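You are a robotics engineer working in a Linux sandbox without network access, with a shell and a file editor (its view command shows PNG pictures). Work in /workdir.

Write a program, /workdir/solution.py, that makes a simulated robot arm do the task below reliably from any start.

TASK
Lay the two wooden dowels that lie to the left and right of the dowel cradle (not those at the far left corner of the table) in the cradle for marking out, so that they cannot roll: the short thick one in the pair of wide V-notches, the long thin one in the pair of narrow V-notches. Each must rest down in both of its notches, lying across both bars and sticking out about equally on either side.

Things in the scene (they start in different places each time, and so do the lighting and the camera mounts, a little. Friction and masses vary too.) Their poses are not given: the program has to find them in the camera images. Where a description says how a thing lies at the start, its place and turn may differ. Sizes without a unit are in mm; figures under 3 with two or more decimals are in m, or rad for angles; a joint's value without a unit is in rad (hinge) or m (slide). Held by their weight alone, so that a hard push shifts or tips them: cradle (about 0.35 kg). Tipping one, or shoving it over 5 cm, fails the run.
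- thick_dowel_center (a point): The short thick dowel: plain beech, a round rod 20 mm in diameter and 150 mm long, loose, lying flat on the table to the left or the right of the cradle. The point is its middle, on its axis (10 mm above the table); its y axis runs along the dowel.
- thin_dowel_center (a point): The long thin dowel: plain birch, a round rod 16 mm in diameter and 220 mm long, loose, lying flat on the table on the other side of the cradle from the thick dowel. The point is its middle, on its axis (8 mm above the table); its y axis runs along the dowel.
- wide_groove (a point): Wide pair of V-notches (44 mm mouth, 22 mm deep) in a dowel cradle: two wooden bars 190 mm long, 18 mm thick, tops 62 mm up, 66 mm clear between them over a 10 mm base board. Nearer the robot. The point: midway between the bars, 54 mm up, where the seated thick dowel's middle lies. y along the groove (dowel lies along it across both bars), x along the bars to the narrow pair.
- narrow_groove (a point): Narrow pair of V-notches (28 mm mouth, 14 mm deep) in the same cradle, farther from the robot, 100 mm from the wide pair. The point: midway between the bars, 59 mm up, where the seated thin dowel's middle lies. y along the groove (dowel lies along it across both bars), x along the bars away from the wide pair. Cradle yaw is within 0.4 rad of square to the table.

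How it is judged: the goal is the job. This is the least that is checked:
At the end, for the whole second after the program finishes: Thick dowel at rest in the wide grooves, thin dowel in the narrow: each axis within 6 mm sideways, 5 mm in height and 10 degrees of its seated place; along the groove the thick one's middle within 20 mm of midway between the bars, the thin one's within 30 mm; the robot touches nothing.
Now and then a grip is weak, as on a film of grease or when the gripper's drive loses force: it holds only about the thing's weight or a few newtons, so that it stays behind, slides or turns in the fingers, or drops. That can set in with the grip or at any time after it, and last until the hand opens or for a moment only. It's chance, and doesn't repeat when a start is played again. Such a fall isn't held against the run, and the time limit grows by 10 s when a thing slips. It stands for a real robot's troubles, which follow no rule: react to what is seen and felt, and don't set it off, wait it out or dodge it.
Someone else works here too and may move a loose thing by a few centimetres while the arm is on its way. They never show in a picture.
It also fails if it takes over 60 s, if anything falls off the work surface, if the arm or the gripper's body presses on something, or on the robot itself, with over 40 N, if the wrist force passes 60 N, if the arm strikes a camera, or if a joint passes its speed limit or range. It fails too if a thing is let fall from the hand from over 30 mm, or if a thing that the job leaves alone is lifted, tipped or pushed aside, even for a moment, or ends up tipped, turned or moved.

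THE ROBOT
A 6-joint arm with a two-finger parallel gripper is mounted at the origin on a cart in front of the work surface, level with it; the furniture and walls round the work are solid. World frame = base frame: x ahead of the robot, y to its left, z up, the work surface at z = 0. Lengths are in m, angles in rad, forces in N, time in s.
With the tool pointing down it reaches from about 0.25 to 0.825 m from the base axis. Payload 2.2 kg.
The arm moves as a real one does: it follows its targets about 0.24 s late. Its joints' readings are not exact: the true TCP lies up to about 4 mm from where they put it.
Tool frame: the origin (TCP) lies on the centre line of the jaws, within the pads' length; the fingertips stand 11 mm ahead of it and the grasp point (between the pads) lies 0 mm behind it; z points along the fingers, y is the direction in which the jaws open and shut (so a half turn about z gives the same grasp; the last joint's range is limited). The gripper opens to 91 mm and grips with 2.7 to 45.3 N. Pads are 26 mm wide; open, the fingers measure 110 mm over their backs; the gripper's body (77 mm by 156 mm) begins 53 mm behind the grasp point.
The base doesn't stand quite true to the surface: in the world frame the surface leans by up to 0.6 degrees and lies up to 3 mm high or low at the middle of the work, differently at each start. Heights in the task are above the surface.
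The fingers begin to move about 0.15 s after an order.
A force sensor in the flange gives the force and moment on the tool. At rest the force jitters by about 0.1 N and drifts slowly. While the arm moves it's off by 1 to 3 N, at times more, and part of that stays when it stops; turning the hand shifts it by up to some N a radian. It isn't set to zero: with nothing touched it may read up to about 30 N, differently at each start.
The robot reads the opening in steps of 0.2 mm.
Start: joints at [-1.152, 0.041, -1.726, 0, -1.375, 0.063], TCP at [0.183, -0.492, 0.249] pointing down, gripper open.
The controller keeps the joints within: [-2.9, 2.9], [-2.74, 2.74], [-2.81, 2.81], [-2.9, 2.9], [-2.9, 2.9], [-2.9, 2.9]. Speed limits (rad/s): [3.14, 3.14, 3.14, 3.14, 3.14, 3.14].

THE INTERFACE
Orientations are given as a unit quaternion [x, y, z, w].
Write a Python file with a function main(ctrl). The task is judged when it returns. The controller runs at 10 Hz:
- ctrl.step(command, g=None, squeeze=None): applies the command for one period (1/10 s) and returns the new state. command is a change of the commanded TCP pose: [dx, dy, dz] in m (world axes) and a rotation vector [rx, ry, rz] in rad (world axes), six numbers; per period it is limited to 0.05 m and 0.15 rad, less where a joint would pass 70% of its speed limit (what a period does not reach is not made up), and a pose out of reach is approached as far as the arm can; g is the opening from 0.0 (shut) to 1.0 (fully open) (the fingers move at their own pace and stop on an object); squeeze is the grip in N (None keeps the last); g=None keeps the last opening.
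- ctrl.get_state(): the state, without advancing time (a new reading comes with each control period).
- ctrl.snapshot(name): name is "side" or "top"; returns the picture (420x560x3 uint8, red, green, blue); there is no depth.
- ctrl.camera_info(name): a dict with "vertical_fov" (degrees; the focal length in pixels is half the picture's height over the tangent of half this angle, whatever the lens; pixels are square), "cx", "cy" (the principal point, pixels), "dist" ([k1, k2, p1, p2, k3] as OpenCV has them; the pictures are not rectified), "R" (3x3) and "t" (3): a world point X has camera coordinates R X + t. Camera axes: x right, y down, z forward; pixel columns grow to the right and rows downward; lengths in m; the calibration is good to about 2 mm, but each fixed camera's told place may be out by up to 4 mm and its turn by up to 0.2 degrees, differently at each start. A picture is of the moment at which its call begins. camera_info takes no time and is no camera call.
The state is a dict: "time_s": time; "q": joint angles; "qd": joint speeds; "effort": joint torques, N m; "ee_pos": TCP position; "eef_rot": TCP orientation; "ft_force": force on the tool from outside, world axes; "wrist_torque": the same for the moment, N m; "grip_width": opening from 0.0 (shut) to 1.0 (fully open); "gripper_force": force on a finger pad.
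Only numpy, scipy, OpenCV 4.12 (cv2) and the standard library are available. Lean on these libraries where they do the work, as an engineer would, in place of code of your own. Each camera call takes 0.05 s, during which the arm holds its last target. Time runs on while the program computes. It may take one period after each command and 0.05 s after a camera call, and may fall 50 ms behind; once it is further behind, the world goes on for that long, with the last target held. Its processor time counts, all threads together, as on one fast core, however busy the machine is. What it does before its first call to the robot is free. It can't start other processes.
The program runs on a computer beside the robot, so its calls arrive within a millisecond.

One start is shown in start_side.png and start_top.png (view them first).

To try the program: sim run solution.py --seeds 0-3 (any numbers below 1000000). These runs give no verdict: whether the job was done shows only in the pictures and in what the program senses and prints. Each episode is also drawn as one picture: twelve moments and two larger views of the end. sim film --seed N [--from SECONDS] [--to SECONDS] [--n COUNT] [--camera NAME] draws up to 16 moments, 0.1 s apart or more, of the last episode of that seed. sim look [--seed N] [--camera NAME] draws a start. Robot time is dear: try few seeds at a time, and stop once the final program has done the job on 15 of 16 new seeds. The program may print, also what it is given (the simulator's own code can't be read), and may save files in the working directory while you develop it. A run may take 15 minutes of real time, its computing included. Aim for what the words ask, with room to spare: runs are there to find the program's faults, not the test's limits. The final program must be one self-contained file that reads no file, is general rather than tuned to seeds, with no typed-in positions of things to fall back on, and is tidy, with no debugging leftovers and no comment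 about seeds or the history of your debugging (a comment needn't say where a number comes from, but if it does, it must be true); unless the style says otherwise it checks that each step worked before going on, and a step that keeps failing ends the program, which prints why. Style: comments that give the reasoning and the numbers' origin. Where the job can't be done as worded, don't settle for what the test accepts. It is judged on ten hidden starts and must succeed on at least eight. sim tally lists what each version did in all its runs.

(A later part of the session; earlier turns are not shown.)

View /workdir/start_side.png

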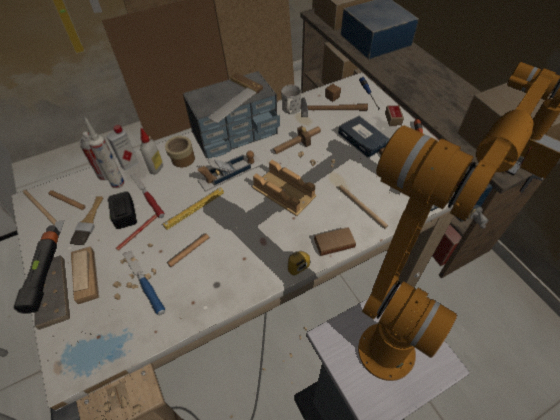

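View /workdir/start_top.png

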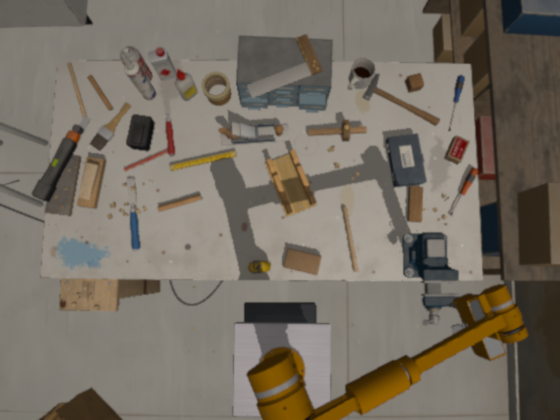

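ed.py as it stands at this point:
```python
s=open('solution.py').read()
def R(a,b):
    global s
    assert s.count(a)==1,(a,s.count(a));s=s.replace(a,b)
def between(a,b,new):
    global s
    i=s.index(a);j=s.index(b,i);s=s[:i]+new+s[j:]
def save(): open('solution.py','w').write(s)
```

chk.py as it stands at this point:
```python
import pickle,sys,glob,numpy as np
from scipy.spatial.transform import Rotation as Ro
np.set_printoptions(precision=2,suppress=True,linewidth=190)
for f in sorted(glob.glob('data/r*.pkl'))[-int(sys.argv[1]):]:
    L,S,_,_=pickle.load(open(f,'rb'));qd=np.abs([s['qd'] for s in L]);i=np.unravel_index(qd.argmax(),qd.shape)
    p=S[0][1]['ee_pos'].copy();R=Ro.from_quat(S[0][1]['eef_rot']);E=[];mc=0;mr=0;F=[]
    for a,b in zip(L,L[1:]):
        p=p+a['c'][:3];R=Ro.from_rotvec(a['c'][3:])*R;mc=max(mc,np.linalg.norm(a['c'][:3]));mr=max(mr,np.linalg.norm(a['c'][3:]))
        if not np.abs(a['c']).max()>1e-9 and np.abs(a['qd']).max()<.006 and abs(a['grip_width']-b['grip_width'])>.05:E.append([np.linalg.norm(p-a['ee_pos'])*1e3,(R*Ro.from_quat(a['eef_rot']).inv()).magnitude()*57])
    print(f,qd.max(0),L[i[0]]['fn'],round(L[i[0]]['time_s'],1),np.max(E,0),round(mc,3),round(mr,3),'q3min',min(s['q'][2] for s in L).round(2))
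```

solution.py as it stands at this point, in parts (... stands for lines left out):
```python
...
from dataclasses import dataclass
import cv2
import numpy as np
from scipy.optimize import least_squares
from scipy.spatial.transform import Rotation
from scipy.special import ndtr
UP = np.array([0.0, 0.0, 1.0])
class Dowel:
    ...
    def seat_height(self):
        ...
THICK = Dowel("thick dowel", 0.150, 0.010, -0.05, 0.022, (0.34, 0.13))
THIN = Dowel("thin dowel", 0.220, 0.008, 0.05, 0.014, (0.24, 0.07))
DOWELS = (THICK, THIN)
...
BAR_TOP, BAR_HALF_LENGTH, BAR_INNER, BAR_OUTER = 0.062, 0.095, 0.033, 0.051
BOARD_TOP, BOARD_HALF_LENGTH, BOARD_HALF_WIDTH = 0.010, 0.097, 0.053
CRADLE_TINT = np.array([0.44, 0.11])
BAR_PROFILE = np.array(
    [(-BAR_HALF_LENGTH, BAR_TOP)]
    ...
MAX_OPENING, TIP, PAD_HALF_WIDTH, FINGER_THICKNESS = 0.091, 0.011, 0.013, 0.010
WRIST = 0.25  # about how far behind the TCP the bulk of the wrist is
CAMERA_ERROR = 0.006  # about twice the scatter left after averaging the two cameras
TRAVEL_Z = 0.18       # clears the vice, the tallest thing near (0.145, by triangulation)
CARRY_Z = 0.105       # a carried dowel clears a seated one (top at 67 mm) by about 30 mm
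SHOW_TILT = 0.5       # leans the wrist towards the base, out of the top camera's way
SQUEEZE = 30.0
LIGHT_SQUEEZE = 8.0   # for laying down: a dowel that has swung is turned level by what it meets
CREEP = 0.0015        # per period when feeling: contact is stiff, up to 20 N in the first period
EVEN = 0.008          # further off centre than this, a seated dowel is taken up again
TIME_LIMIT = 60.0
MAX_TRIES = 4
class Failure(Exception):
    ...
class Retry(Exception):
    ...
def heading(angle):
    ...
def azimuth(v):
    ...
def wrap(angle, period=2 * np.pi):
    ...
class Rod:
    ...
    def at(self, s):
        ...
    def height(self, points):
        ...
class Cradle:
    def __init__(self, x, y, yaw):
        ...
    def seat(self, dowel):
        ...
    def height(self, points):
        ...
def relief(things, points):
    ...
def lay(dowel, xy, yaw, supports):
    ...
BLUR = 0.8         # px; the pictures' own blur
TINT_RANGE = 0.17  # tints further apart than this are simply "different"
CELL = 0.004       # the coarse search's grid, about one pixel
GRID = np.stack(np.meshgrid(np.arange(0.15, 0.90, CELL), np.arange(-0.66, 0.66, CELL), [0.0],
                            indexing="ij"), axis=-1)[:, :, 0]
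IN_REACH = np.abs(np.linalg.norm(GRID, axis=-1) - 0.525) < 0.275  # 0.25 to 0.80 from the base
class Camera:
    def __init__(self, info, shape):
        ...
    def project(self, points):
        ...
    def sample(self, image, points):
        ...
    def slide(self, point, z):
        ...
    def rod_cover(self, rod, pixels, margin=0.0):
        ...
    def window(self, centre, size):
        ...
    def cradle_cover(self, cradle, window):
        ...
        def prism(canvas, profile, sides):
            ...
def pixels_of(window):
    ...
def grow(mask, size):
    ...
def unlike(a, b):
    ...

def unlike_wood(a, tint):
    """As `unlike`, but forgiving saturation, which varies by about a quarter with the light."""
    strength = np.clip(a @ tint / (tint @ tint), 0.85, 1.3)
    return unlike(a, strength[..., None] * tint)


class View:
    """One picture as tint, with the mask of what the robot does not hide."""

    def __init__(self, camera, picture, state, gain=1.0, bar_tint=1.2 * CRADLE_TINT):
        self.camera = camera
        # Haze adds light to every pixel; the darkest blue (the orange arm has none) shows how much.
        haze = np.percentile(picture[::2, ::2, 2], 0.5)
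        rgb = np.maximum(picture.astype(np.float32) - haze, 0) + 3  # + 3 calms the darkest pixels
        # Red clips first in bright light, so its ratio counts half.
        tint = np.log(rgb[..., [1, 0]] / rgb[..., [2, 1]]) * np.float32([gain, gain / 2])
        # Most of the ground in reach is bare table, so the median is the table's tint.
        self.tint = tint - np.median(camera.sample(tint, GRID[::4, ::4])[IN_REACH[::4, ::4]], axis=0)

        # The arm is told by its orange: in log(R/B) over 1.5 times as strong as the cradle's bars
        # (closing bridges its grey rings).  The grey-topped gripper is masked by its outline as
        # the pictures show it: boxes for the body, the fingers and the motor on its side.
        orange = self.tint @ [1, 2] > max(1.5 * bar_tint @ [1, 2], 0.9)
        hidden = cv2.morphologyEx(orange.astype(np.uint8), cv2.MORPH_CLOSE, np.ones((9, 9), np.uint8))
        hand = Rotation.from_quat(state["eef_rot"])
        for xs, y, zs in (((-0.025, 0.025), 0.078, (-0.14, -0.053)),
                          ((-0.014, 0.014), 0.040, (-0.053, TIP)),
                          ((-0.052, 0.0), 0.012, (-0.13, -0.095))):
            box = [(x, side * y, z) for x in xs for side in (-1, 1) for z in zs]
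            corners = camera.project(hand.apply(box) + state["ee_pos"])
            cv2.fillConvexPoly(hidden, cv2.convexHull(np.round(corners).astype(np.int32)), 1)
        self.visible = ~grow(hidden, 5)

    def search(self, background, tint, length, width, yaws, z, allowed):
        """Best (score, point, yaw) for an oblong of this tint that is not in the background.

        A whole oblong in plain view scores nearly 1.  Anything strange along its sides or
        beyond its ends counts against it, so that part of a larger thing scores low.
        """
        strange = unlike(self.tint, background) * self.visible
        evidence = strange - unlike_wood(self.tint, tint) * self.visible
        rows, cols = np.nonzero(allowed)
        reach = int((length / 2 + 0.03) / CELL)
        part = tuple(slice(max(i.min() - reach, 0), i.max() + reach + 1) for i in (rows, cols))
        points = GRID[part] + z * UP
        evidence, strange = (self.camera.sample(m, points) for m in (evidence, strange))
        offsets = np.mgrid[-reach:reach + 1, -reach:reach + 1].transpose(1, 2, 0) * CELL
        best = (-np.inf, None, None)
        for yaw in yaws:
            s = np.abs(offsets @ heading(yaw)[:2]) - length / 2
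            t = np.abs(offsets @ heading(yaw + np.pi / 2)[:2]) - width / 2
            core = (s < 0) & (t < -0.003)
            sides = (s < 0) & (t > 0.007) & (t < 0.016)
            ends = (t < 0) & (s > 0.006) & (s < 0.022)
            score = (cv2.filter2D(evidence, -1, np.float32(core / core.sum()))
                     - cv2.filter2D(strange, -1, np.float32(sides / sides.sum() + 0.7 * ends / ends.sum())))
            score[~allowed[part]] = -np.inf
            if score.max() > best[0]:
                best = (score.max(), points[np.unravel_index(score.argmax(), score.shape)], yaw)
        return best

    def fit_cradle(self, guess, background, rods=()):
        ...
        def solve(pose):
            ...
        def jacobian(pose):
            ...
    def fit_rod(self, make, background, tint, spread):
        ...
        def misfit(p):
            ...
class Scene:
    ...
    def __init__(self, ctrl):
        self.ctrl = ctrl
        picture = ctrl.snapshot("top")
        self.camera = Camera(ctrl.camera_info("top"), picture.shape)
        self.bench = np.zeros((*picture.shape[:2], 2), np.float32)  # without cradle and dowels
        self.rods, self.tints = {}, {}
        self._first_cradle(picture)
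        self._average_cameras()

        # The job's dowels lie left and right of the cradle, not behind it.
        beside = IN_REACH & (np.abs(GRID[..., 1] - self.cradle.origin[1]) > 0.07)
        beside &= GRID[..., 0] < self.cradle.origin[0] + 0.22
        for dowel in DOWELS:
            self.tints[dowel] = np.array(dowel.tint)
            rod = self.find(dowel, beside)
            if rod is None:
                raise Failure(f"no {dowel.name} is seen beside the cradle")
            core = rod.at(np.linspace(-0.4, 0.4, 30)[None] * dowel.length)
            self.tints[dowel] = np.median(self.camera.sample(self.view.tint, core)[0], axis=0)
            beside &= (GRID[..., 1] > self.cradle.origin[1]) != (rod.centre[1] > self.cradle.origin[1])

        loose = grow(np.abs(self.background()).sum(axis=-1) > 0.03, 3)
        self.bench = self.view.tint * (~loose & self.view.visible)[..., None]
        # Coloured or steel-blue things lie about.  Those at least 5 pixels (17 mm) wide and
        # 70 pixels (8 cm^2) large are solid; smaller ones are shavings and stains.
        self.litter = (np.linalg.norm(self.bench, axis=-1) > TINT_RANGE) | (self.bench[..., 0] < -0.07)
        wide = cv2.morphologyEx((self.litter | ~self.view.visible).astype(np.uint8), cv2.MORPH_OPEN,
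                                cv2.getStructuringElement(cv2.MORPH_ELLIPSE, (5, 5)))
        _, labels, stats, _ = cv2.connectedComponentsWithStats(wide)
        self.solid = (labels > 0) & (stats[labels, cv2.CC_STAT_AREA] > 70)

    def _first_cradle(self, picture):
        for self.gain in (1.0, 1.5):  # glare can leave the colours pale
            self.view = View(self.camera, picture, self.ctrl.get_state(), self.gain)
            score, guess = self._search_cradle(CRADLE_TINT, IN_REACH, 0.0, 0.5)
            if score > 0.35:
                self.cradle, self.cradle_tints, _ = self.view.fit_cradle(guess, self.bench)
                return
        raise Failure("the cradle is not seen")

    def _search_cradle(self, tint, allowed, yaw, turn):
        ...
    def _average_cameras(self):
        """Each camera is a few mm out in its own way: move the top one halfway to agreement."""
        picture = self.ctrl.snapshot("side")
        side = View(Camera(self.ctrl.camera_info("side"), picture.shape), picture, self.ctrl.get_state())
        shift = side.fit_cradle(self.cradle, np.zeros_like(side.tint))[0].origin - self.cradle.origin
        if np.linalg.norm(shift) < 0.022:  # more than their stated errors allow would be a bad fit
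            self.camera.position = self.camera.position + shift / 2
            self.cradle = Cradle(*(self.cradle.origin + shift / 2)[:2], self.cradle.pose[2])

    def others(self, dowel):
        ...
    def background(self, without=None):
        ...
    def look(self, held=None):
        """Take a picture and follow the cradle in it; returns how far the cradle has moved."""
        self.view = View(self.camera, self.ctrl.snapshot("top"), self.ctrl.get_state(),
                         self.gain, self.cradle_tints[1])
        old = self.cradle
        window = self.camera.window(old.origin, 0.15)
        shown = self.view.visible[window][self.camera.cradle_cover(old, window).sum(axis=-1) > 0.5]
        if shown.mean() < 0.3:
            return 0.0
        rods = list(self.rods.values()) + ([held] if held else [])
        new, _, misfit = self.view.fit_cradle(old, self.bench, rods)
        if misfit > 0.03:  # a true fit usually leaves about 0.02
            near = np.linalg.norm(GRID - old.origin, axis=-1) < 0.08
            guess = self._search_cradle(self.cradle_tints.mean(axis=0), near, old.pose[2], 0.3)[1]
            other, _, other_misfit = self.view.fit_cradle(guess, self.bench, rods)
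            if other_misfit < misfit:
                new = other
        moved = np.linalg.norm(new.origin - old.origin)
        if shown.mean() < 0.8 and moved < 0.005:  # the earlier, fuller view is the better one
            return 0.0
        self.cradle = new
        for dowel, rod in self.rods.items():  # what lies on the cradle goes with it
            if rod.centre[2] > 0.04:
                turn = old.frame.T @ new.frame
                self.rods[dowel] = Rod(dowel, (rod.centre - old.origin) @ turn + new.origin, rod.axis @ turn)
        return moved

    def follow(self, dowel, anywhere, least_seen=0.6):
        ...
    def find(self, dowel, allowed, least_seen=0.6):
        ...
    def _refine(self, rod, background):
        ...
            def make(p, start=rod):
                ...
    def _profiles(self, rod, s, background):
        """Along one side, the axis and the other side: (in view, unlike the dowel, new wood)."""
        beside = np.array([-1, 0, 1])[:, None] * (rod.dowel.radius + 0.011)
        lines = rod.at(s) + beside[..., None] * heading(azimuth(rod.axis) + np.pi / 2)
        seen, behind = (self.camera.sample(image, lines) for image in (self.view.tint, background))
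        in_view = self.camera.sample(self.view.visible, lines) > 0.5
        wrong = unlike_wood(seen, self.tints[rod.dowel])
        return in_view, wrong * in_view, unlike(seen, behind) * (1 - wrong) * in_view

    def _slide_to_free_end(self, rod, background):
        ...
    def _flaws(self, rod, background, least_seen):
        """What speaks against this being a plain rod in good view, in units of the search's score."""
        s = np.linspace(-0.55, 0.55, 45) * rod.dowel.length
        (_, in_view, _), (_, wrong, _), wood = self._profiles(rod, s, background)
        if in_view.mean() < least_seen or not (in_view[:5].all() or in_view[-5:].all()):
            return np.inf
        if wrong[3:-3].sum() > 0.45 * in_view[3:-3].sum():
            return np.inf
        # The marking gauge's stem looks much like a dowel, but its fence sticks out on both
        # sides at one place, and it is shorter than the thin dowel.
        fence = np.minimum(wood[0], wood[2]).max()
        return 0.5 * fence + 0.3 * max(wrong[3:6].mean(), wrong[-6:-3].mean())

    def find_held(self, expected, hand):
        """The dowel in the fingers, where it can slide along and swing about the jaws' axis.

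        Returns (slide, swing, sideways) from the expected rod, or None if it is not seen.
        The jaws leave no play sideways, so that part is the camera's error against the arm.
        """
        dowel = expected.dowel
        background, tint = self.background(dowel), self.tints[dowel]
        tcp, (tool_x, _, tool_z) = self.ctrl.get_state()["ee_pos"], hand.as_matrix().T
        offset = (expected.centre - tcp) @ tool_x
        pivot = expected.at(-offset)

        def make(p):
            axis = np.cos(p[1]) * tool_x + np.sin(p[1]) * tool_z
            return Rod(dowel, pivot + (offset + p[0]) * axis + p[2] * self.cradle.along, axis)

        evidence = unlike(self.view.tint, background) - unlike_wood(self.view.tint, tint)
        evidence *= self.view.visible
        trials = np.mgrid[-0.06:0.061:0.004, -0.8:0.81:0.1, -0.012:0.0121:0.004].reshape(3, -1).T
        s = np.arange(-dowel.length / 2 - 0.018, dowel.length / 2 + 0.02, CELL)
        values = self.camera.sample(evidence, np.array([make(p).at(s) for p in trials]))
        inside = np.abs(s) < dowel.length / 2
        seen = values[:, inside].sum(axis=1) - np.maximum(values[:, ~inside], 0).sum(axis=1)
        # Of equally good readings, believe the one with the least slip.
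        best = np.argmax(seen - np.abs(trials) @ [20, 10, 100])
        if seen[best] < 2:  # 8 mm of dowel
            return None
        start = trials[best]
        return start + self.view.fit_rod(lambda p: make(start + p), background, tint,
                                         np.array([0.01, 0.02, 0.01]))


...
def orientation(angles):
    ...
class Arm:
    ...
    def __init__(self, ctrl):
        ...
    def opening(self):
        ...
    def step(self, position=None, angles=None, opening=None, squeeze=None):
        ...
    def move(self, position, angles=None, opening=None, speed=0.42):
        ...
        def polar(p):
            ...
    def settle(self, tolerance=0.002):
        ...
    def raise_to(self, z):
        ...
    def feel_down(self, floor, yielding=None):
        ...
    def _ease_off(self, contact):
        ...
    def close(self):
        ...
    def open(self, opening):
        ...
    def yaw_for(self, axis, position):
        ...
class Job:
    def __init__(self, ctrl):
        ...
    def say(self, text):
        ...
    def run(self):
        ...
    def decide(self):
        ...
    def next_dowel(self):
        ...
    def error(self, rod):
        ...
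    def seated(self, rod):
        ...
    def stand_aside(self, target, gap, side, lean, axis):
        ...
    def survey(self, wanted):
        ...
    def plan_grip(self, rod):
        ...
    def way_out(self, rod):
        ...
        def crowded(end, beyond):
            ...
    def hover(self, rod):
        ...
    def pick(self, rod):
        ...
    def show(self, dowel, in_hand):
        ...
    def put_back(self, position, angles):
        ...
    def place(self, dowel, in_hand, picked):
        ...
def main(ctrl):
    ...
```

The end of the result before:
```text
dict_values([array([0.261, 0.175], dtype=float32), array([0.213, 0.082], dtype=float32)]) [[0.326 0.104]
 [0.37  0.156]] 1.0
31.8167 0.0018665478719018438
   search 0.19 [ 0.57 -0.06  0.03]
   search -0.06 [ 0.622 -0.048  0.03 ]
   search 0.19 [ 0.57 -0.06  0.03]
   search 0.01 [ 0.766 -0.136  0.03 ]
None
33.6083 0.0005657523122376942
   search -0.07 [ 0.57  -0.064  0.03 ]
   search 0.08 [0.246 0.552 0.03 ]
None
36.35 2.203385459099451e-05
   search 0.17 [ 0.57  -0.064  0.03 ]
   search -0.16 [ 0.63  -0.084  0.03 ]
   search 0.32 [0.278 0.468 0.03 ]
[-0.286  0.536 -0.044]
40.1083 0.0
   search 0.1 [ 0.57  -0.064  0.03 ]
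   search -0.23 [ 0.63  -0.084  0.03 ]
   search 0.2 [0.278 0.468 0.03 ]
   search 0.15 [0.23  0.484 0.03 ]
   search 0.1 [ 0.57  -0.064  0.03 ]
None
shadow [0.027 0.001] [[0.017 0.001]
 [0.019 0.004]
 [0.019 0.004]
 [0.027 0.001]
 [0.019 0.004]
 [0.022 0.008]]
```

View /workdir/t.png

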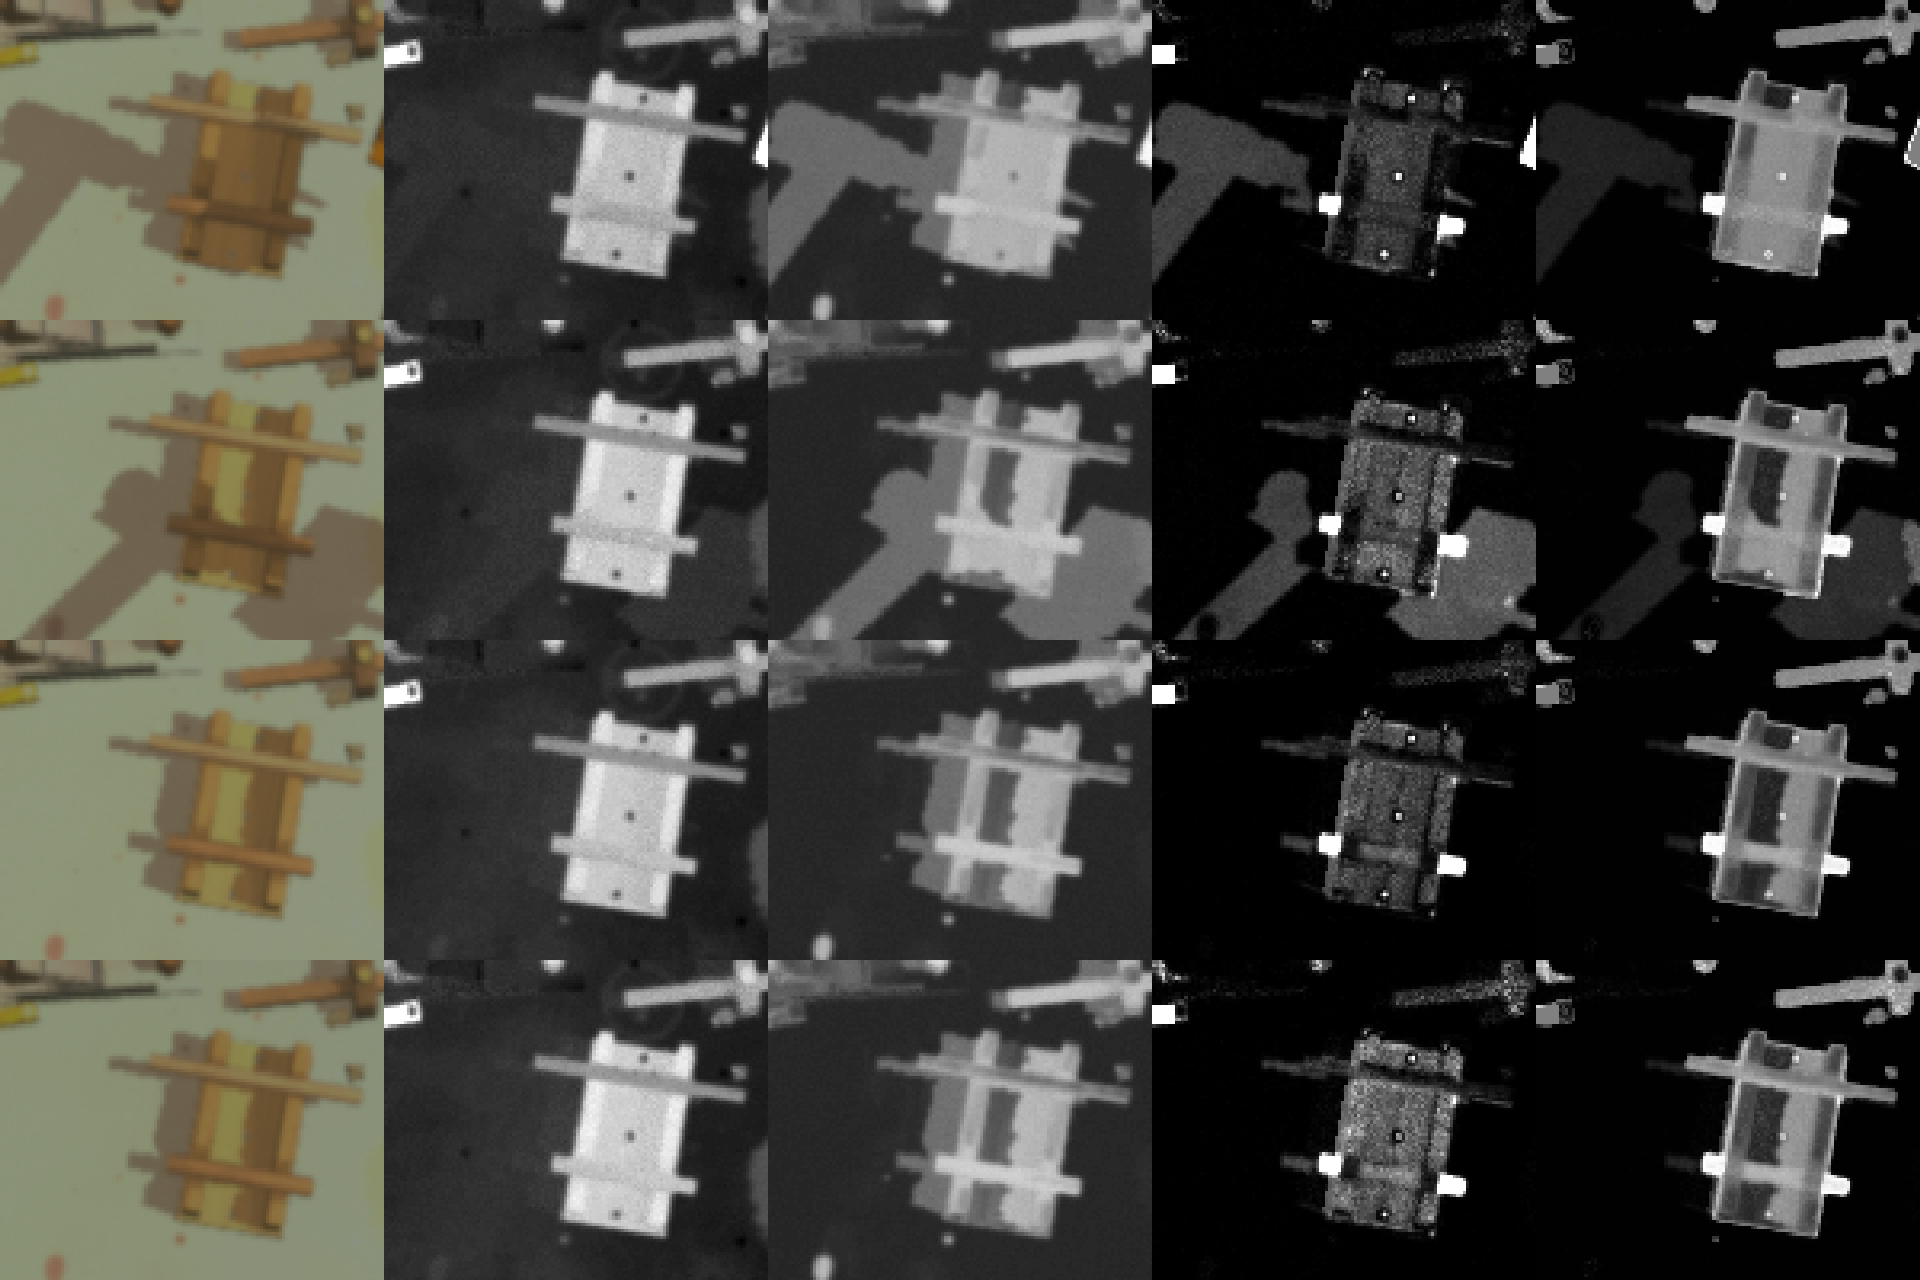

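```bash
cd /workdir; cat > reg.py <<'E'
import cv2,numpy as np,pickle,glob,solution as So
cv2.setNumThreads(1)
np.set_printoptions(precision=1,suppress=True,linewidth=200)
sc_=[];o=So.View.search
def srch(s,*a):
    r=o(s,*a);sc_.append(round(float(r[0]),2));return r
So.View.search=srch
for f in sorted(glob.glob('data/r*.pkl')):
    L,S,I,_=pickle.load(open(f,'rb'))
    if len(S)<7:continue
    class C:
        i=-1
        def snapshot(s,n):s.i+=1;return S[s.i][2]
        def get_state(s):return S[max(s.i,0)][1]
        def camera_info(s,n):return I[n]
    c=C();sc=So.Scene(c);hz=[np.percentile(s[2][::2,::2,2],.5) for s in S if s[0]=='top']
    for k in ([len(S)-1] if '31681' not in f else range(9,len(S))):
        c.i=k-1;sc.rods={d:So.Rod(d,sc.cradle.seat(d),sc.cradle.across) for d in So.DOWELS};sc.look();out=[]
        for d in So.DOWELS:
            sc_.clear();r=sc.follow(d,False);out+=[sc_[0],r and sc.cradle.frame[:2]@(r.centre-sc.cradle.seat(d))*1e3]
        for d in So.DOWELS:   # nothing else anywhere may pass for it
            keep=dict(sc.rods);sc_.clear();g=sc.find(d,So.IN_REACH&(np.linalg.norm((So.GRID-sc.cradle.seat(d))[...,:2],axis=-1)>.06));out+=[sc_[0],g and 'GHOST'];sc.rods=keep
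        print(f[5:-4],(int(min(hz)),int(max(hz))),*out)
E
python3 - <<'E'
from ed import *
R("class View:",'''def unexpected(a, background):
    """As `unlike_wood` against a whole picture, also forgiving the reddish shadows of bright light."""
    strength = (a * background).sum(axis=-1) / ((background ** 2).sum(axis=-1) + 1e-6)
    rest = a - np.clip(strength, 0.85, 1.3)[..., None] * background
    return unlike(rest, np.clip(rest, [0, -0.06], [0, 0.06]))


def haze_of(picture):
    """Haze adds light to every pixel; the darkest blue (the orange arm has none) shows how much."""
    return np.percentile(picture[::2, ::2, 2], 0.5)


class View:''')
R("state, gain=1.0, bar_tint","state, haze, gain=1.0, bar_tint")
between("        # Haze adds light","        rgb = ","")
R("strange = unlike(self.tint, background)","strange = unexpected(self.tint, background)")
R("unlike(seen, behind) * (1 - wrong)","unexpected(seen, behind) * (1 - wrong)")
R("evidence = unlike(self.view.tint, background)","evidence = unexpected(self.view.tint, background)")
R("self.ctrl.get_state(), self.gain)","self.ctrl.get_state(), self.haze, self.gain)")
R("self.gain, self.cradle_tints[1])","self.haze, self.gain, self.cradle_tints[1])")
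R("        self.rods, self.tints = {}, {}\n","        self.rods, self.tints = {}, {}\n        self.haze = haze_of(picture)  # taken once, so that all pictures can be compared\n")
R("""        side = View(Camera(self.ctrl.camera_info("side"), picture.shape), picture, self.ctrl.get_state())
""","""        side = View(Camera(self.ctrl.camera_info("side"), picture.shape), picture,
                    self.ctrl.get_state(), haze_of(picture))
""")
R("        # The marking gauge's stem looks","""        # Clear of the cradle it must show as new wood, not as something that always lay there.
        clear = (in_view & (self.cradle.height(rod.at(s)) == 0))[3:-3]
        if wood[1, 3:-3][clear].sum() < 0.35 * clear.sum():
            return np.inf
        # The marking gauge's stem looks""")
save()
E
export OMP_NUM_THREADS=1 OPENBLAS_NUM_THREADS=1; python3 reg.py & python3 off2.py > l.txt; wait; cat l.txt
```

```text
r26558_2421 (0, 0) 0.21 [ 1.4 -0.9] 0.53 [ 1.2 -0.5] 0.0 None 0.0 None
r26560_2420 (0, 0) 0.25 [ 0.9 -1.9] 0.76 [ 0.8 -2.8] 0.02 None 0.06 None
r26617_2515 (7, 18) 0.23 [ 0.6 -1.3] 0.48 [ 1.3 -0.7] 0.04 None 0.09 None
r26618_2516 (0, 0) 0.16 [-1.  -0.5] 0.59 [ 0.1 -0.8] 0.01 None 0.2 GHOST
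r26619_2514 (0, 0) 0.29 [-0.2 -0.5] 0.66 [-0.5 -1.7] 0.0 None 0.12 GHOST
r26622_2513 (6, 21) 0.27 [ 0.2 -0.5] 0.4 [ 0.6 -2.3] 0.0 None 0.09 None
r26782_2710 (0, 0) 0.26 [ 0.6 -6.1] 0.69 [ 0.6 -0.1] 0.0 None 0.04 None
r26787_2711 (0, 0) 0.4 [ -0.6 -11.9] 0.6 [ 0.1 -0.9] 0.01 None 0.01 None
r26832_2748 (0, 0) 0.28 [-0.1 -0.7] 0.54 [-0.  -1.4] 0.02 None 0.0 None
r26835_2749 (0, 0) 0.27 [ 1.  -1.6] 0.65 [1.7 0.3] 0.0 None 0.03 None
r27045_3009 (0, 0) 0.27 [0.2 0.2] 0.77 [ 0.8 -0.1] 0.0 None 0.17 GHOST
r28328_4634 (9, 15) 0.26 [ 1.3 -0.9] 0.69 [ 1.7 -0.7] 0.0 None 0.04 None
r28329_4630 (0, 0) 0.26 [0.3 4.3] 0.68 [ 0.6 -0.3] 0.0 None 0.16 GHOST
r28330_4633 (0, 6) 0.24 [ 1.4 -0.4] 0.33 [ 1.4 -0.1] 0.06 None 0.08 None
r28354_4631 (0, 0) 0.19 [ 0.6 -2.1] 0.51 [ 0.7 -1.9] 0.09 None 0.12 None
r31256_5010 (0, 0) 0.2 [ 0.5 -1.8] 0.53 [ 0.8 -0.7] 0.0 None 0.0 None
r31257_5009 (0, 0) 0.26 [ 0.2 -0.3] 0.67 [0.4 0. ] 0.0 None 0.3 GHOST
r31305_5071 (0, 0) 0.35 [-1.   0.4] 0.65 [-1.3 -0.2] 0.0 None 0.0 None
r31310_5070 (0, 0) 0.3 [-2.4 -1.2] 0.46 [-0.8 -0.9] 0.0 None 0.13 GHOST
r31681_5342 (2, 14) 0.27 [ 0.1 -0.4] 0.47 [ 0.6 -0.1] 0.03 None 0.21 GHOST
r31681_5342 (2, 14) 0.26 [ 0.7 -3. ] 0.47 [0.9 0.7] 0.1 None 0.01 None
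r31681_5342 (2, 14) 0.25 [ 0.9 -0.7] 0.47 [0.9 0.6] 0.01 None 0.01 None
r31681_5342 (2, 14) 0.25 [ 1.  -0.7] 0.47 [0.9 0.5] 0.01 None 0.01 None
r31681_5342 (2, 14) 0.25 [ 1.  -0.8] 0.46 [0.9 0.5] 0.0 None 0.0 None
r31681_5342 (2, 14) 0.25 [ 1.  -0.8] 0.46 [1.  0.6] 0.0 None -0.0 None
r31681_5342 (2, 14) 0.25 [ 1.  -0.8] 0.47 [1.  0.5] 0.0 None 0.0 None
204 [0.92, 0.87, 0.67] [0.0, 0.0]
 way out 204 thin dowel
 slid 204 thin dowel 0.02
close 1011 [0.54 0.35 0.74 0.  ]
1018 [0.92, 0.82, 0.69, 0.63] [0.01, 0.71, 0.01]
 grip 1031 thin dowel [0.    0.044 0.   ] [ 0.61  -0.363  0.008]
1057 [0.9, 0.84, 0.67, 0.62] [0.01, 0.6, 0.0]
gain 1081
close 1081 [0.59 0.4  0.87 0.07]
 way out 1084 thin dowel
 grip 79 thin dowel [0.    0.044 0.   ] [0.444 0.414 0.008]
93 [0.78, 0.84, 0.75, 0.63, 0.1] [0.03, 0.19, 0.59]
[[ 0.48   0.     0.48   0.    -0.252 -0.272]
 [ 0.63   0.     0.618  0.    -0.22  -0.178]
 [ 0.8    0.14   0.8    0.06  -0.065 -0.059]
 [ 0.9    0.4    0.902  0.2    0.051  0.073]
 [ 0.98   0.5    0.95   0.25   0.114  0.145]]
```

```bash
cd /workdir; sed -i "s/g and 'GHOST'/g and ('GHOST',sc.cradle.frame[:2]@(g.centre-sc.cradle.seat(d))*1e3)/" reg.py; OMP_NUM_THREADS=1 python3 reg.py | grep -o "GHOST.*"; sim run solution.py --seeds 5003,67 | grep -v "gripped\|let go\|printed"
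```

```text
GHOST', array([-0. , -0.8]))
GHOST', array([ 1.5, 11.5]))
GHOST', array([ 0.8, -0.1]))
GHOST', array([ 0.6, -0.3]))
GHOST', array([0.3, 0.9]))
GHOST', array([-0.8, -0.9]))
GHOST', array([  5.5, -94.8]))
seed 5003: ran (33.57 s, 2.58 s of it while the program computed)
  peaks (forces smoothed over 0.04 s; joint_speed as a share of its limit): {'wrist_N': 21.67, 'joint_speed': 0.54}; upsets: ['thick_dowel was moved 25 mm at 2.2 s']
      2.4 s  thick dowel is in a new place; looking again
     11.0 s  thick dowel is held -3.0 mm off its middle, swung -1.4 degrees; camera and arm differ by 4.1 mm
     26.3 s  thin dowel is held 0.2 mm off its middle, swung 2.6 degrees; camera and arm differ by 4.6 mm
     31.9 s  thick dowel is seen seated: 0.1 mm sideways, 0.3 mm along, 0.5 degrees off
     31.9 s  thin dowel is seen seated: 0.5 mm sideways, -0.4 mm along, 0.1 degrees off
seed 67: ran (31.92 s, 2.07 s of it while the program computed)
  peaks (forces smoothed over 0.04 s; joint_speed as a share of its limit): {'wrist_N': 19.11, 'joint_speed': 0.39}
     10.5 s  thick dowel is held 2.8 mm off its middle, swung -1.6 degrees; camera and arm differ by -1.2 mm
     25.0 s  thin dowel is held -1.2 mm off its middle, swung -0.9 degrees; camera and arm differ by -0.7 mm
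     30.3 s  thick dowel is seen seated: 0.0 mm sideways, -0.8 mm along, 0.0 degrees off
     30.3 s  thin dowel is seen seated: 0.4 mm sideways, -0.2 mm along, 0.3 degrees off
seed 67 drawn, picture: /workdir/pics/film_46_67.png
seed 5003 drawn, picture: /workdir/pics/film_46_5003.png
2 run
```

```bash
cd /workdir; sim run solution.py --seeds 6000-6007 | grep -v "gripped\|let go\|printed\|drawn"; sim tally | tail -1
```

```text
seed 6000: ran (35.43 s, 2.33 s of it while the program computed)
  peaks (forces smoothed over 0.04 s; joint_speed as a share of its limit): {'wrist_N': 26.25, 'joint_speed': 0.6}; upsets: ['thick_dowel was moved 20 mm at 17.8 s']
     12.5 s  thin dowel is held -0.1 mm off its middle, swung 0.2 degrees; camera and arm differ by 1.3 mm
     18.3 s  thick dowel is in a new place; looking again
     27.8 s  thick dowel is held 1.2 mm off its middle, swung 0.4 degrees; camera and arm differ by 0.3 mm
     33.8 s  thick dowel is seen seated: -0.6 mm sideways, -1.9 mm along, 0.2 degrees off
     33.8 s  thin dowel is seen seated: -0.2 mm sideways, -1.1 mm along, 0.0 degrees off
seed 6001: ran (34.73 s, 1.98 s of it while the program computed)
  peaks (forces smoothed over 0.04 s; joint_speed as a share of its limit): {'wrist_N': 21.17, 'joint_speed': 0.63}
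     11.5 s  thin dowel is held -1.8 mm off its middle, swung 0.2 degrees; camera and arm differ by 2.1 mm
     27.4 s  thick dowel is held -0.9 mm off its middle, swung -2.9 degrees; camera and arm differ by 2.0 mm
     33.1 s  thick dowel is seen seated: 0.9 mm sideways, -0.3 mm along, 0.1 degrees off
     33.1 s  thin dowel is seen seated: 1.1 mm sideways, -0.8 mm along, 0.1 degrees off
seed 6002: ran (32.5 s, 2.05 s of it while the program computed)
  peaks (forces smoothed over 0.04 s; joint_speed as a share of its limit): {'wrist_N': 19.66, 'joint_speed': 0.35}; upsets: ['thick_dowel was moved 30 mm at 2.8 s']
      3.2 s  thick dowel has just been moved
     10.4 s  thick dowel is held 0.2 mm off its middle, swung 4.8 degrees; camera and arm differ by 0.1 mm
     25.5 s  thin dowel is held -1.4 mm off its middle, swung 1.2 degrees; camera and arm differ by 0.2 mm
     30.9 s  thick dowel is seen seated: 0.8 mm sideways, 1.6 mm along, 0.4 degrees off
     30.9 s  thin dowel is seen seated: 0.6 mm sideways, 0.9 mm along, 0.1 degrees off
seed 6003: ran (34.57 s, 2.57 s of it while the program computed)
  peaks (forces smoothed over 0.04 s; joint_speed as a share of its limit): {'wrist_N': 17.12, 'joint_speed': 0.63}
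      9.9 s  thin dowel is held 0.6 mm off its middle, swung 1.8 degrees; camera and arm differ by 2.8 mm
     25.4 s  thick dowel is held -1.8 mm off its middle, swung 1.8 degrees; camera and arm differ by 1.8 mm
     33.0 s  thick dowel is seen seated: -0.7 mm sideways, 2.5 mm along, 0.4 degrees off
     33.0 s  thin dowel is seen seated: -0.6 mm sideways, -0.1 mm along, 0.2 degrees off
seed 6004: ran (31.81 s, 1.96 s of it while the program computed)
  peaks (forces smoothed over 0.04 s; joint_speed as a share of its limit): {'wrist_N': 17.68, 'joint_speed': 0.63}
     10.9 s  thick dowel is held 1.5 mm off its middle, swung 3.0 degrees; camera and arm differ by 0.4 mm
     24.5 s  thin dowel is held 0.0 mm off its middle, swung 0.7 degrees; camera and arm differ by -0.5 mm
     30.1 s  thick dowel is seen seated: 1.0 mm sideways, -0.8 mm along, 0.2 degrees off
     30.1 s  thin dowel is seen seated: 0.4 mm sideways, -1.6 mm along, 0.1 degrees off
seed 6005: ran (32.82 s, 2.12 s of it while the program computed)
  peaks (forces smoothed over 0.04 s; joint_speed as a share of its limit): {'wrist_N': 37.52, 'joint_speed': 0.44}; upsets: ['thick_dowel was moved 30 mm at 16.5 s']
     11.6 s  thin dowel is held -2.6 mm off its middle, swung -0.8 degrees; camera and arm differ by 0.6 mm
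     17.4 s  thick dowel is in a new place; looking again
     25.7 s  thick dowel is held 0.5 mm off its middle, swung -0.3 degrees; camera and arm differ by 2.6 mm
     31.2 s  thick dowel is seen seated: 1.1 mm sideways, 0.1 mm along, 0.2 degrees off
     31.2 s  thin dowel is seen seated: 0.6 mm sideways, -0.0 mm along, 0.1 degrees off
seed 6006: ran (34.38 s, 2.03 s of it while the program computed)
  peaks (forces smoothed over 0.04 s; joint_speed as a share of its limit): {'wrist_N': 13.68, 'joint_speed': 0.57}
     11.8 s  thick dowel is held -3.2 mm off its middle, swung 0.1 degrees; camera and arm differ by 2.0 mm
     27.3 s  thin dowel is held -4.2 mm off its middle, swung -0.9 degrees; camera and arm differ by 1.9 mm
     32.8 s  thick dowel is seen seated: 0.4 mm sideways, -0.1 mm along, 0.2 degrees off
     32.8 s  thin dowel is seen seated: 0.5 mm sideways, 0.8 mm along, 0.1 degrees off
seed 6007: ran (34.5 s, 2.25 s of it while the program computed)
  peaks (forces smoothed over 0.04 s; joint_speed as a share of its limit): {'wrist_N': 15.11, 'joint_speed': 0.54}
     11.6 s  thin dowel is held 3.5 mm off its middle, swung 1.5 degrees; camera and arm differ by -1.9 mm
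     26.7 s  thick dowel is held 2.3 mm off its middle, swung 0.2 degrees; camera and arm differ by -1.7 mm
     32.9 s  thick dowel is seen seated: 0.3 mm sideways, -0.8 mm along, 0.1 degrees off
     32.9 s  thin dowel is seen seated: 1.0 mm sideways, -0.0 mm along, 0.1 degrees off
8 run
version 14, solution.py as it stands: 10 runs, on seeds 67,5003,6000-6007; peak wrist force 38 N, highest fall 0 mm, largest shift of a thing to be left alone 0 mm
```

```bash
cd /workdir; sim run solution.py --seeds 6008-6015 | grep -v "gripped\|let go\|printed\|drawn"; sim tally | tail -1; python3 - <<'E'
import cv2,glob,numpy as np
T=[]
for s in range(6000,6016):
    im=cv2.imread(glob.glob(f'pics/film_*_{s}.png')[-1])
    a=np.hstack([im[815:975,200:400],im[835:995,800:1000]]);a=cv2.resize(a,None,fx=1.25,fy=1.25,interpolation=2);cv2.putText(a,str(s),(3,14),0,.5,(0,0,255),2);T.append(a)
cv2.imwrite('t.png',np.vstack([np.hstack(T[i:i+4]) for i in range(0,16,4)]))
E
```

View /workdir/t.png

```text
seed 6008: ran (32.74 s, 1.99 s of it while the program computed)
  peaks (forces smoothed over 0.04 s; joint_speed as a share of its limit): {'wrist_N': 15.53, 'joint_speed': 0.54}
     11.5 s  thin dowel is held -1.3 mm off its middle, swung 2.0 degrees; camera and arm differ by 1.2 mm
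     25.9 s  thick dowel is held 4.4 mm off its middle, swung -0.4 degrees; camera and arm differ by 1.0 mm
     31.1 s  thick dowel is seen seated: 1.7 mm sideways, -0.2 mm along, 0.1 degrees off
     31.1 s  thin dowel is seen seated: 1.5 mm sideways, -0.8 mm along, 0.1 degrees off
seed 6009: ran (33.06 s, 2.01 s of it while the program computed)
  peaks (forces smoothed over 0.04 s; joint_speed as a share of its limit): {'wrist_N': 19.41, 'joint_speed': 0.34}
     12.0 s  thin dowel is held 3.9 mm off its middle, swung 1.5 degrees; camera and arm differ by 0.5 mm
     25.6 s  thick dowel is held -0.5 mm off its middle, swung 2.3 degrees; camera and arm differ by 0.2 mm
     31.4 s  thick dowel is seen seated: -0.0 mm sideways, 0.2 mm along, 0.0 degrees off
     31.4 s  thin dowel is seen seated: 1.1 mm sideways, 0.1 mm along, 0.0 degrees off
seed 6010: ran (33.67 s, 2.27 s of it while the program computed)
  peaks (forces smoothed over 0.04 s; joint_speed as a share of its limit): {'wrist_N': 15.97, 'joint_speed': 0.36}; upsets: ['thick_dowel was moved 23 mm at 16.7 s']
     11.6 s  thin dowel is held -1.5 mm off its middle, swung -1.6 degrees; camera and arm differ by 4.6 mm
     17.6 s  thick dowel is in a new place; looking again
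     26.4 s  thick dowel is held -6.1 mm off its middle, swung -1.5 degrees; camera and arm differ by 3.9 mm
     32.1 s  thick dowel is seen seated: -0.6 mm sideways, -0.1 mm along, 0.0 degrees off
     32.1 s  thin dowel is seen seated: -0.4 mm sideways, -0.0 mm along, 0.1 degrees off
seed 6011: ran (32.67 s, 2.38 s of it while the program computed)
  peaks (forces smoothed over 0.04 s; joint_speed as a share of its limit): {'wrist_N': 22.17, 'joint_speed': 0.51}; upsets: ['thick_dowel was moved 17 mm at 1.7 s']
      2.3 s  thick dowel is in a new place; looking again
     11.1 s  thick dowel is held 8.2 mm off its middle, swung 1.7 degrees; camera and arm differ by -3.5 mm
     25.5 s  thin dowel is held 1.2 mm off its middle, swung -1.0 degrees; camera and arm differ by -3.8 mm
     31.1 s  thick dowel is seen seated: 0.8 mm sideways, -1.5 mm along, 0.1 degrees off
     31.1 s  thin dowel is seen seated: 0.4 mm sideways, -1.4 mm along, 0.1 degrees off
seed 6012: ran (31.54 s, 1.99 s of it while the program computed)
  peaks (forces smoothed over 0.04 s; joint_speed as a share of its limit): {'wrist_N': 13.71, 'joint_speed': 0.36}
     10.5 s  thick dowel is held 2.1 mm off its middle, swung 0.1 degrees; camera and arm differ by -0.2 mm
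     24.6 s  thin dowel is held -3.0 mm off its middle, swung -0.1 degrees; camera and arm differ by -0.4 mm
     29.9 s  thick dowel is seen seated: 1.6 mm sideways, -0.3 mm along, 0.0 degrees off
     29.9 s  thin dowel is seen seated: 1.5 mm sideways, -0.4 mm along, 0.1 degrees off
seed 6013: ran (32.56 s, 2.26 s of it while the program computed)
  peaks (forces smoothed over 0.04 s; joint_speed as a share of its limit): {'wrist_N': 22.16, 'joint_speed': 0.33}; upsets: ['thick_dowel was moved 26 mm at 2.0 s']
      2.3 s  thick dowel is in a new place; looking again
     11.1 s  thick dowel is held -0.1 mm off its middle, swung -0.4 degrees; camera and arm differ by 3.2 mm
     25.3 s  thin dowel is held -0.5 mm off its middle, swung -0.4 degrees; camera and arm differ by 1.4 mm
     31.0 s  thick dowel is seen seated: 0.6 mm sideways, -0.6 mm along, 0.0 degrees off
     31.0 s  thin dowel is seen seated: 0.5 mm sideways, -0.3 mm along, 0.0 degrees off
seed 6014: ran (34.57 s, 2.12 s of it while the program computed)
  peaks (forces smoothed over 0.04 s; joint_speed as a share of its limit): {'wrist_N': 12.62, 'joint_speed': 0.63}
     12.7 s  thick dowel is held -7.0 mm off its middle, swung -1.2 degrees; camera and arm differ by 0.3 mm
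     27.7 s  thin dowel is held -3.2 mm off its middle, swung 1.0 degrees; camera and arm differ by 0.6 mm
     32.9 s  thick dowel is seen seated: 1.3 mm sideways, 0.1 mm along, 0.6 degrees off
     32.9 s  thin dowel is seen seated: 1.0 mm sideways, -0.2 mm along, 0.3 degrees off
seed 6015: ran (33.66 s, 2.01 s of it while the program computed)
  peaks (forces smoothed over 0.04 s; joint_speed as a share of its limit): {'wrist_N': 26.95, 'joint_speed': 0.41}
     11.7 s  thin dowel is held 4.4 mm off its middle, swung 0.5 degrees; camera and arm differ by -3.2 mm
     26.2 s  thick dowel is held -6.2 mm off its middle, swung -1.4 degrees; camera and arm differ by -2.9 mm
     32.0 s  thick dowel is seen seated: -0.0 mm sideways, -1.3 mm along, 0.4 degrees off
     32.0 s  thin dowel is seen seated: 0.2 mm sideways, -1.2 mm along, 0.1 degrees off
8 run
version 14, solution.py as it stands: 18 runs, on seeds 67,5003,6000-6015; peak wrist force 38 N, highest fall 0 mm, largest shift of a thing to be left alone 0 mm
```

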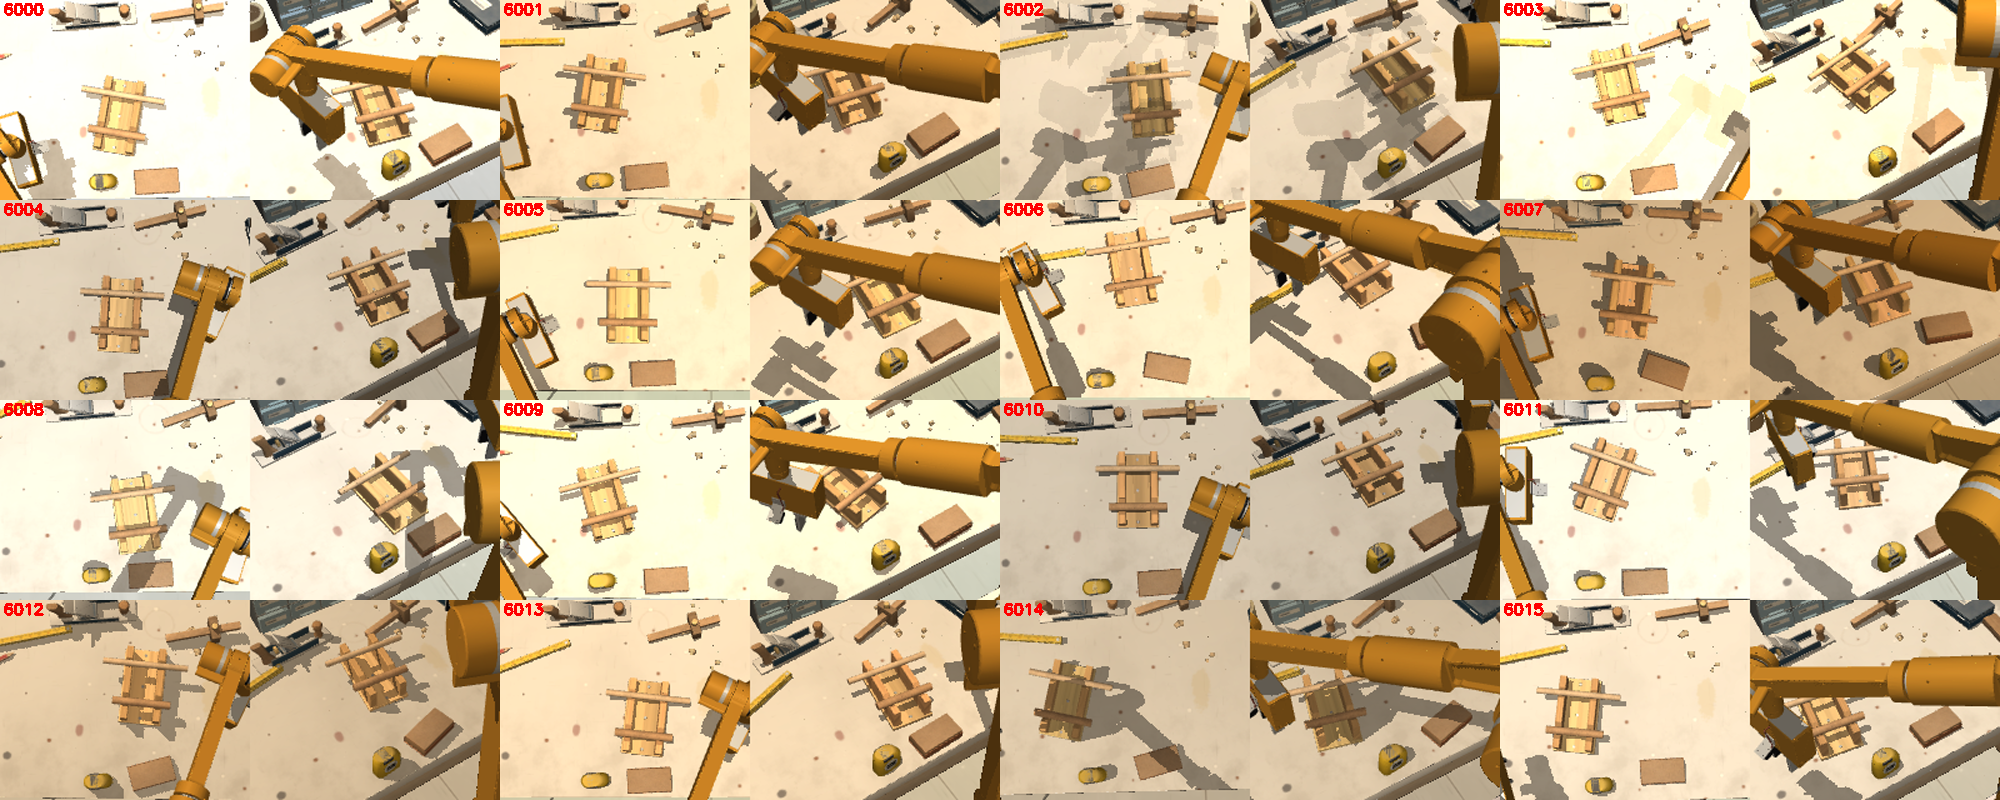

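```bash
cd /workdir; grep -n -i "seed\|pickle\|imwrite\|INJECT\|[^.f] open(" solution.py; grep -n "^import\|^from" solution.py; wc -l solution.py; sim tally | tail -4
```

```text
14:from dataclasses import dataclass
16:import cv2
17:import numpy as np
18:from scipy.optimize import least_squares
19:from scipy.spatial.transform import Rotation
20:from scipy.special import ndtr
995 solution.py
version 11, dev.py: 2 runs, on seeds 200-201; peak wrist force 20 N, highest fall 10 mm, largest shift of a thing to be left alone 0 mm
version 12, solution.py: 8 runs, on seeds 5000-5007; peak wrist force 27 N, highest fall 0 mm, largest shift of a thing to be left alone 0 mm
version 13, dev.py: 1 runs, on seeds 5003; peak wrist force 22 N, highest fall 0 mm, largest shift of a thing to be left alone 0 mm
version 14, solution.py as it stands: 18 runs, on seeds 67,5003,6000-6015; peak wrist force 38 N, highest fall 0 mm, largest shift of a thing to be left alone 0 mm
```

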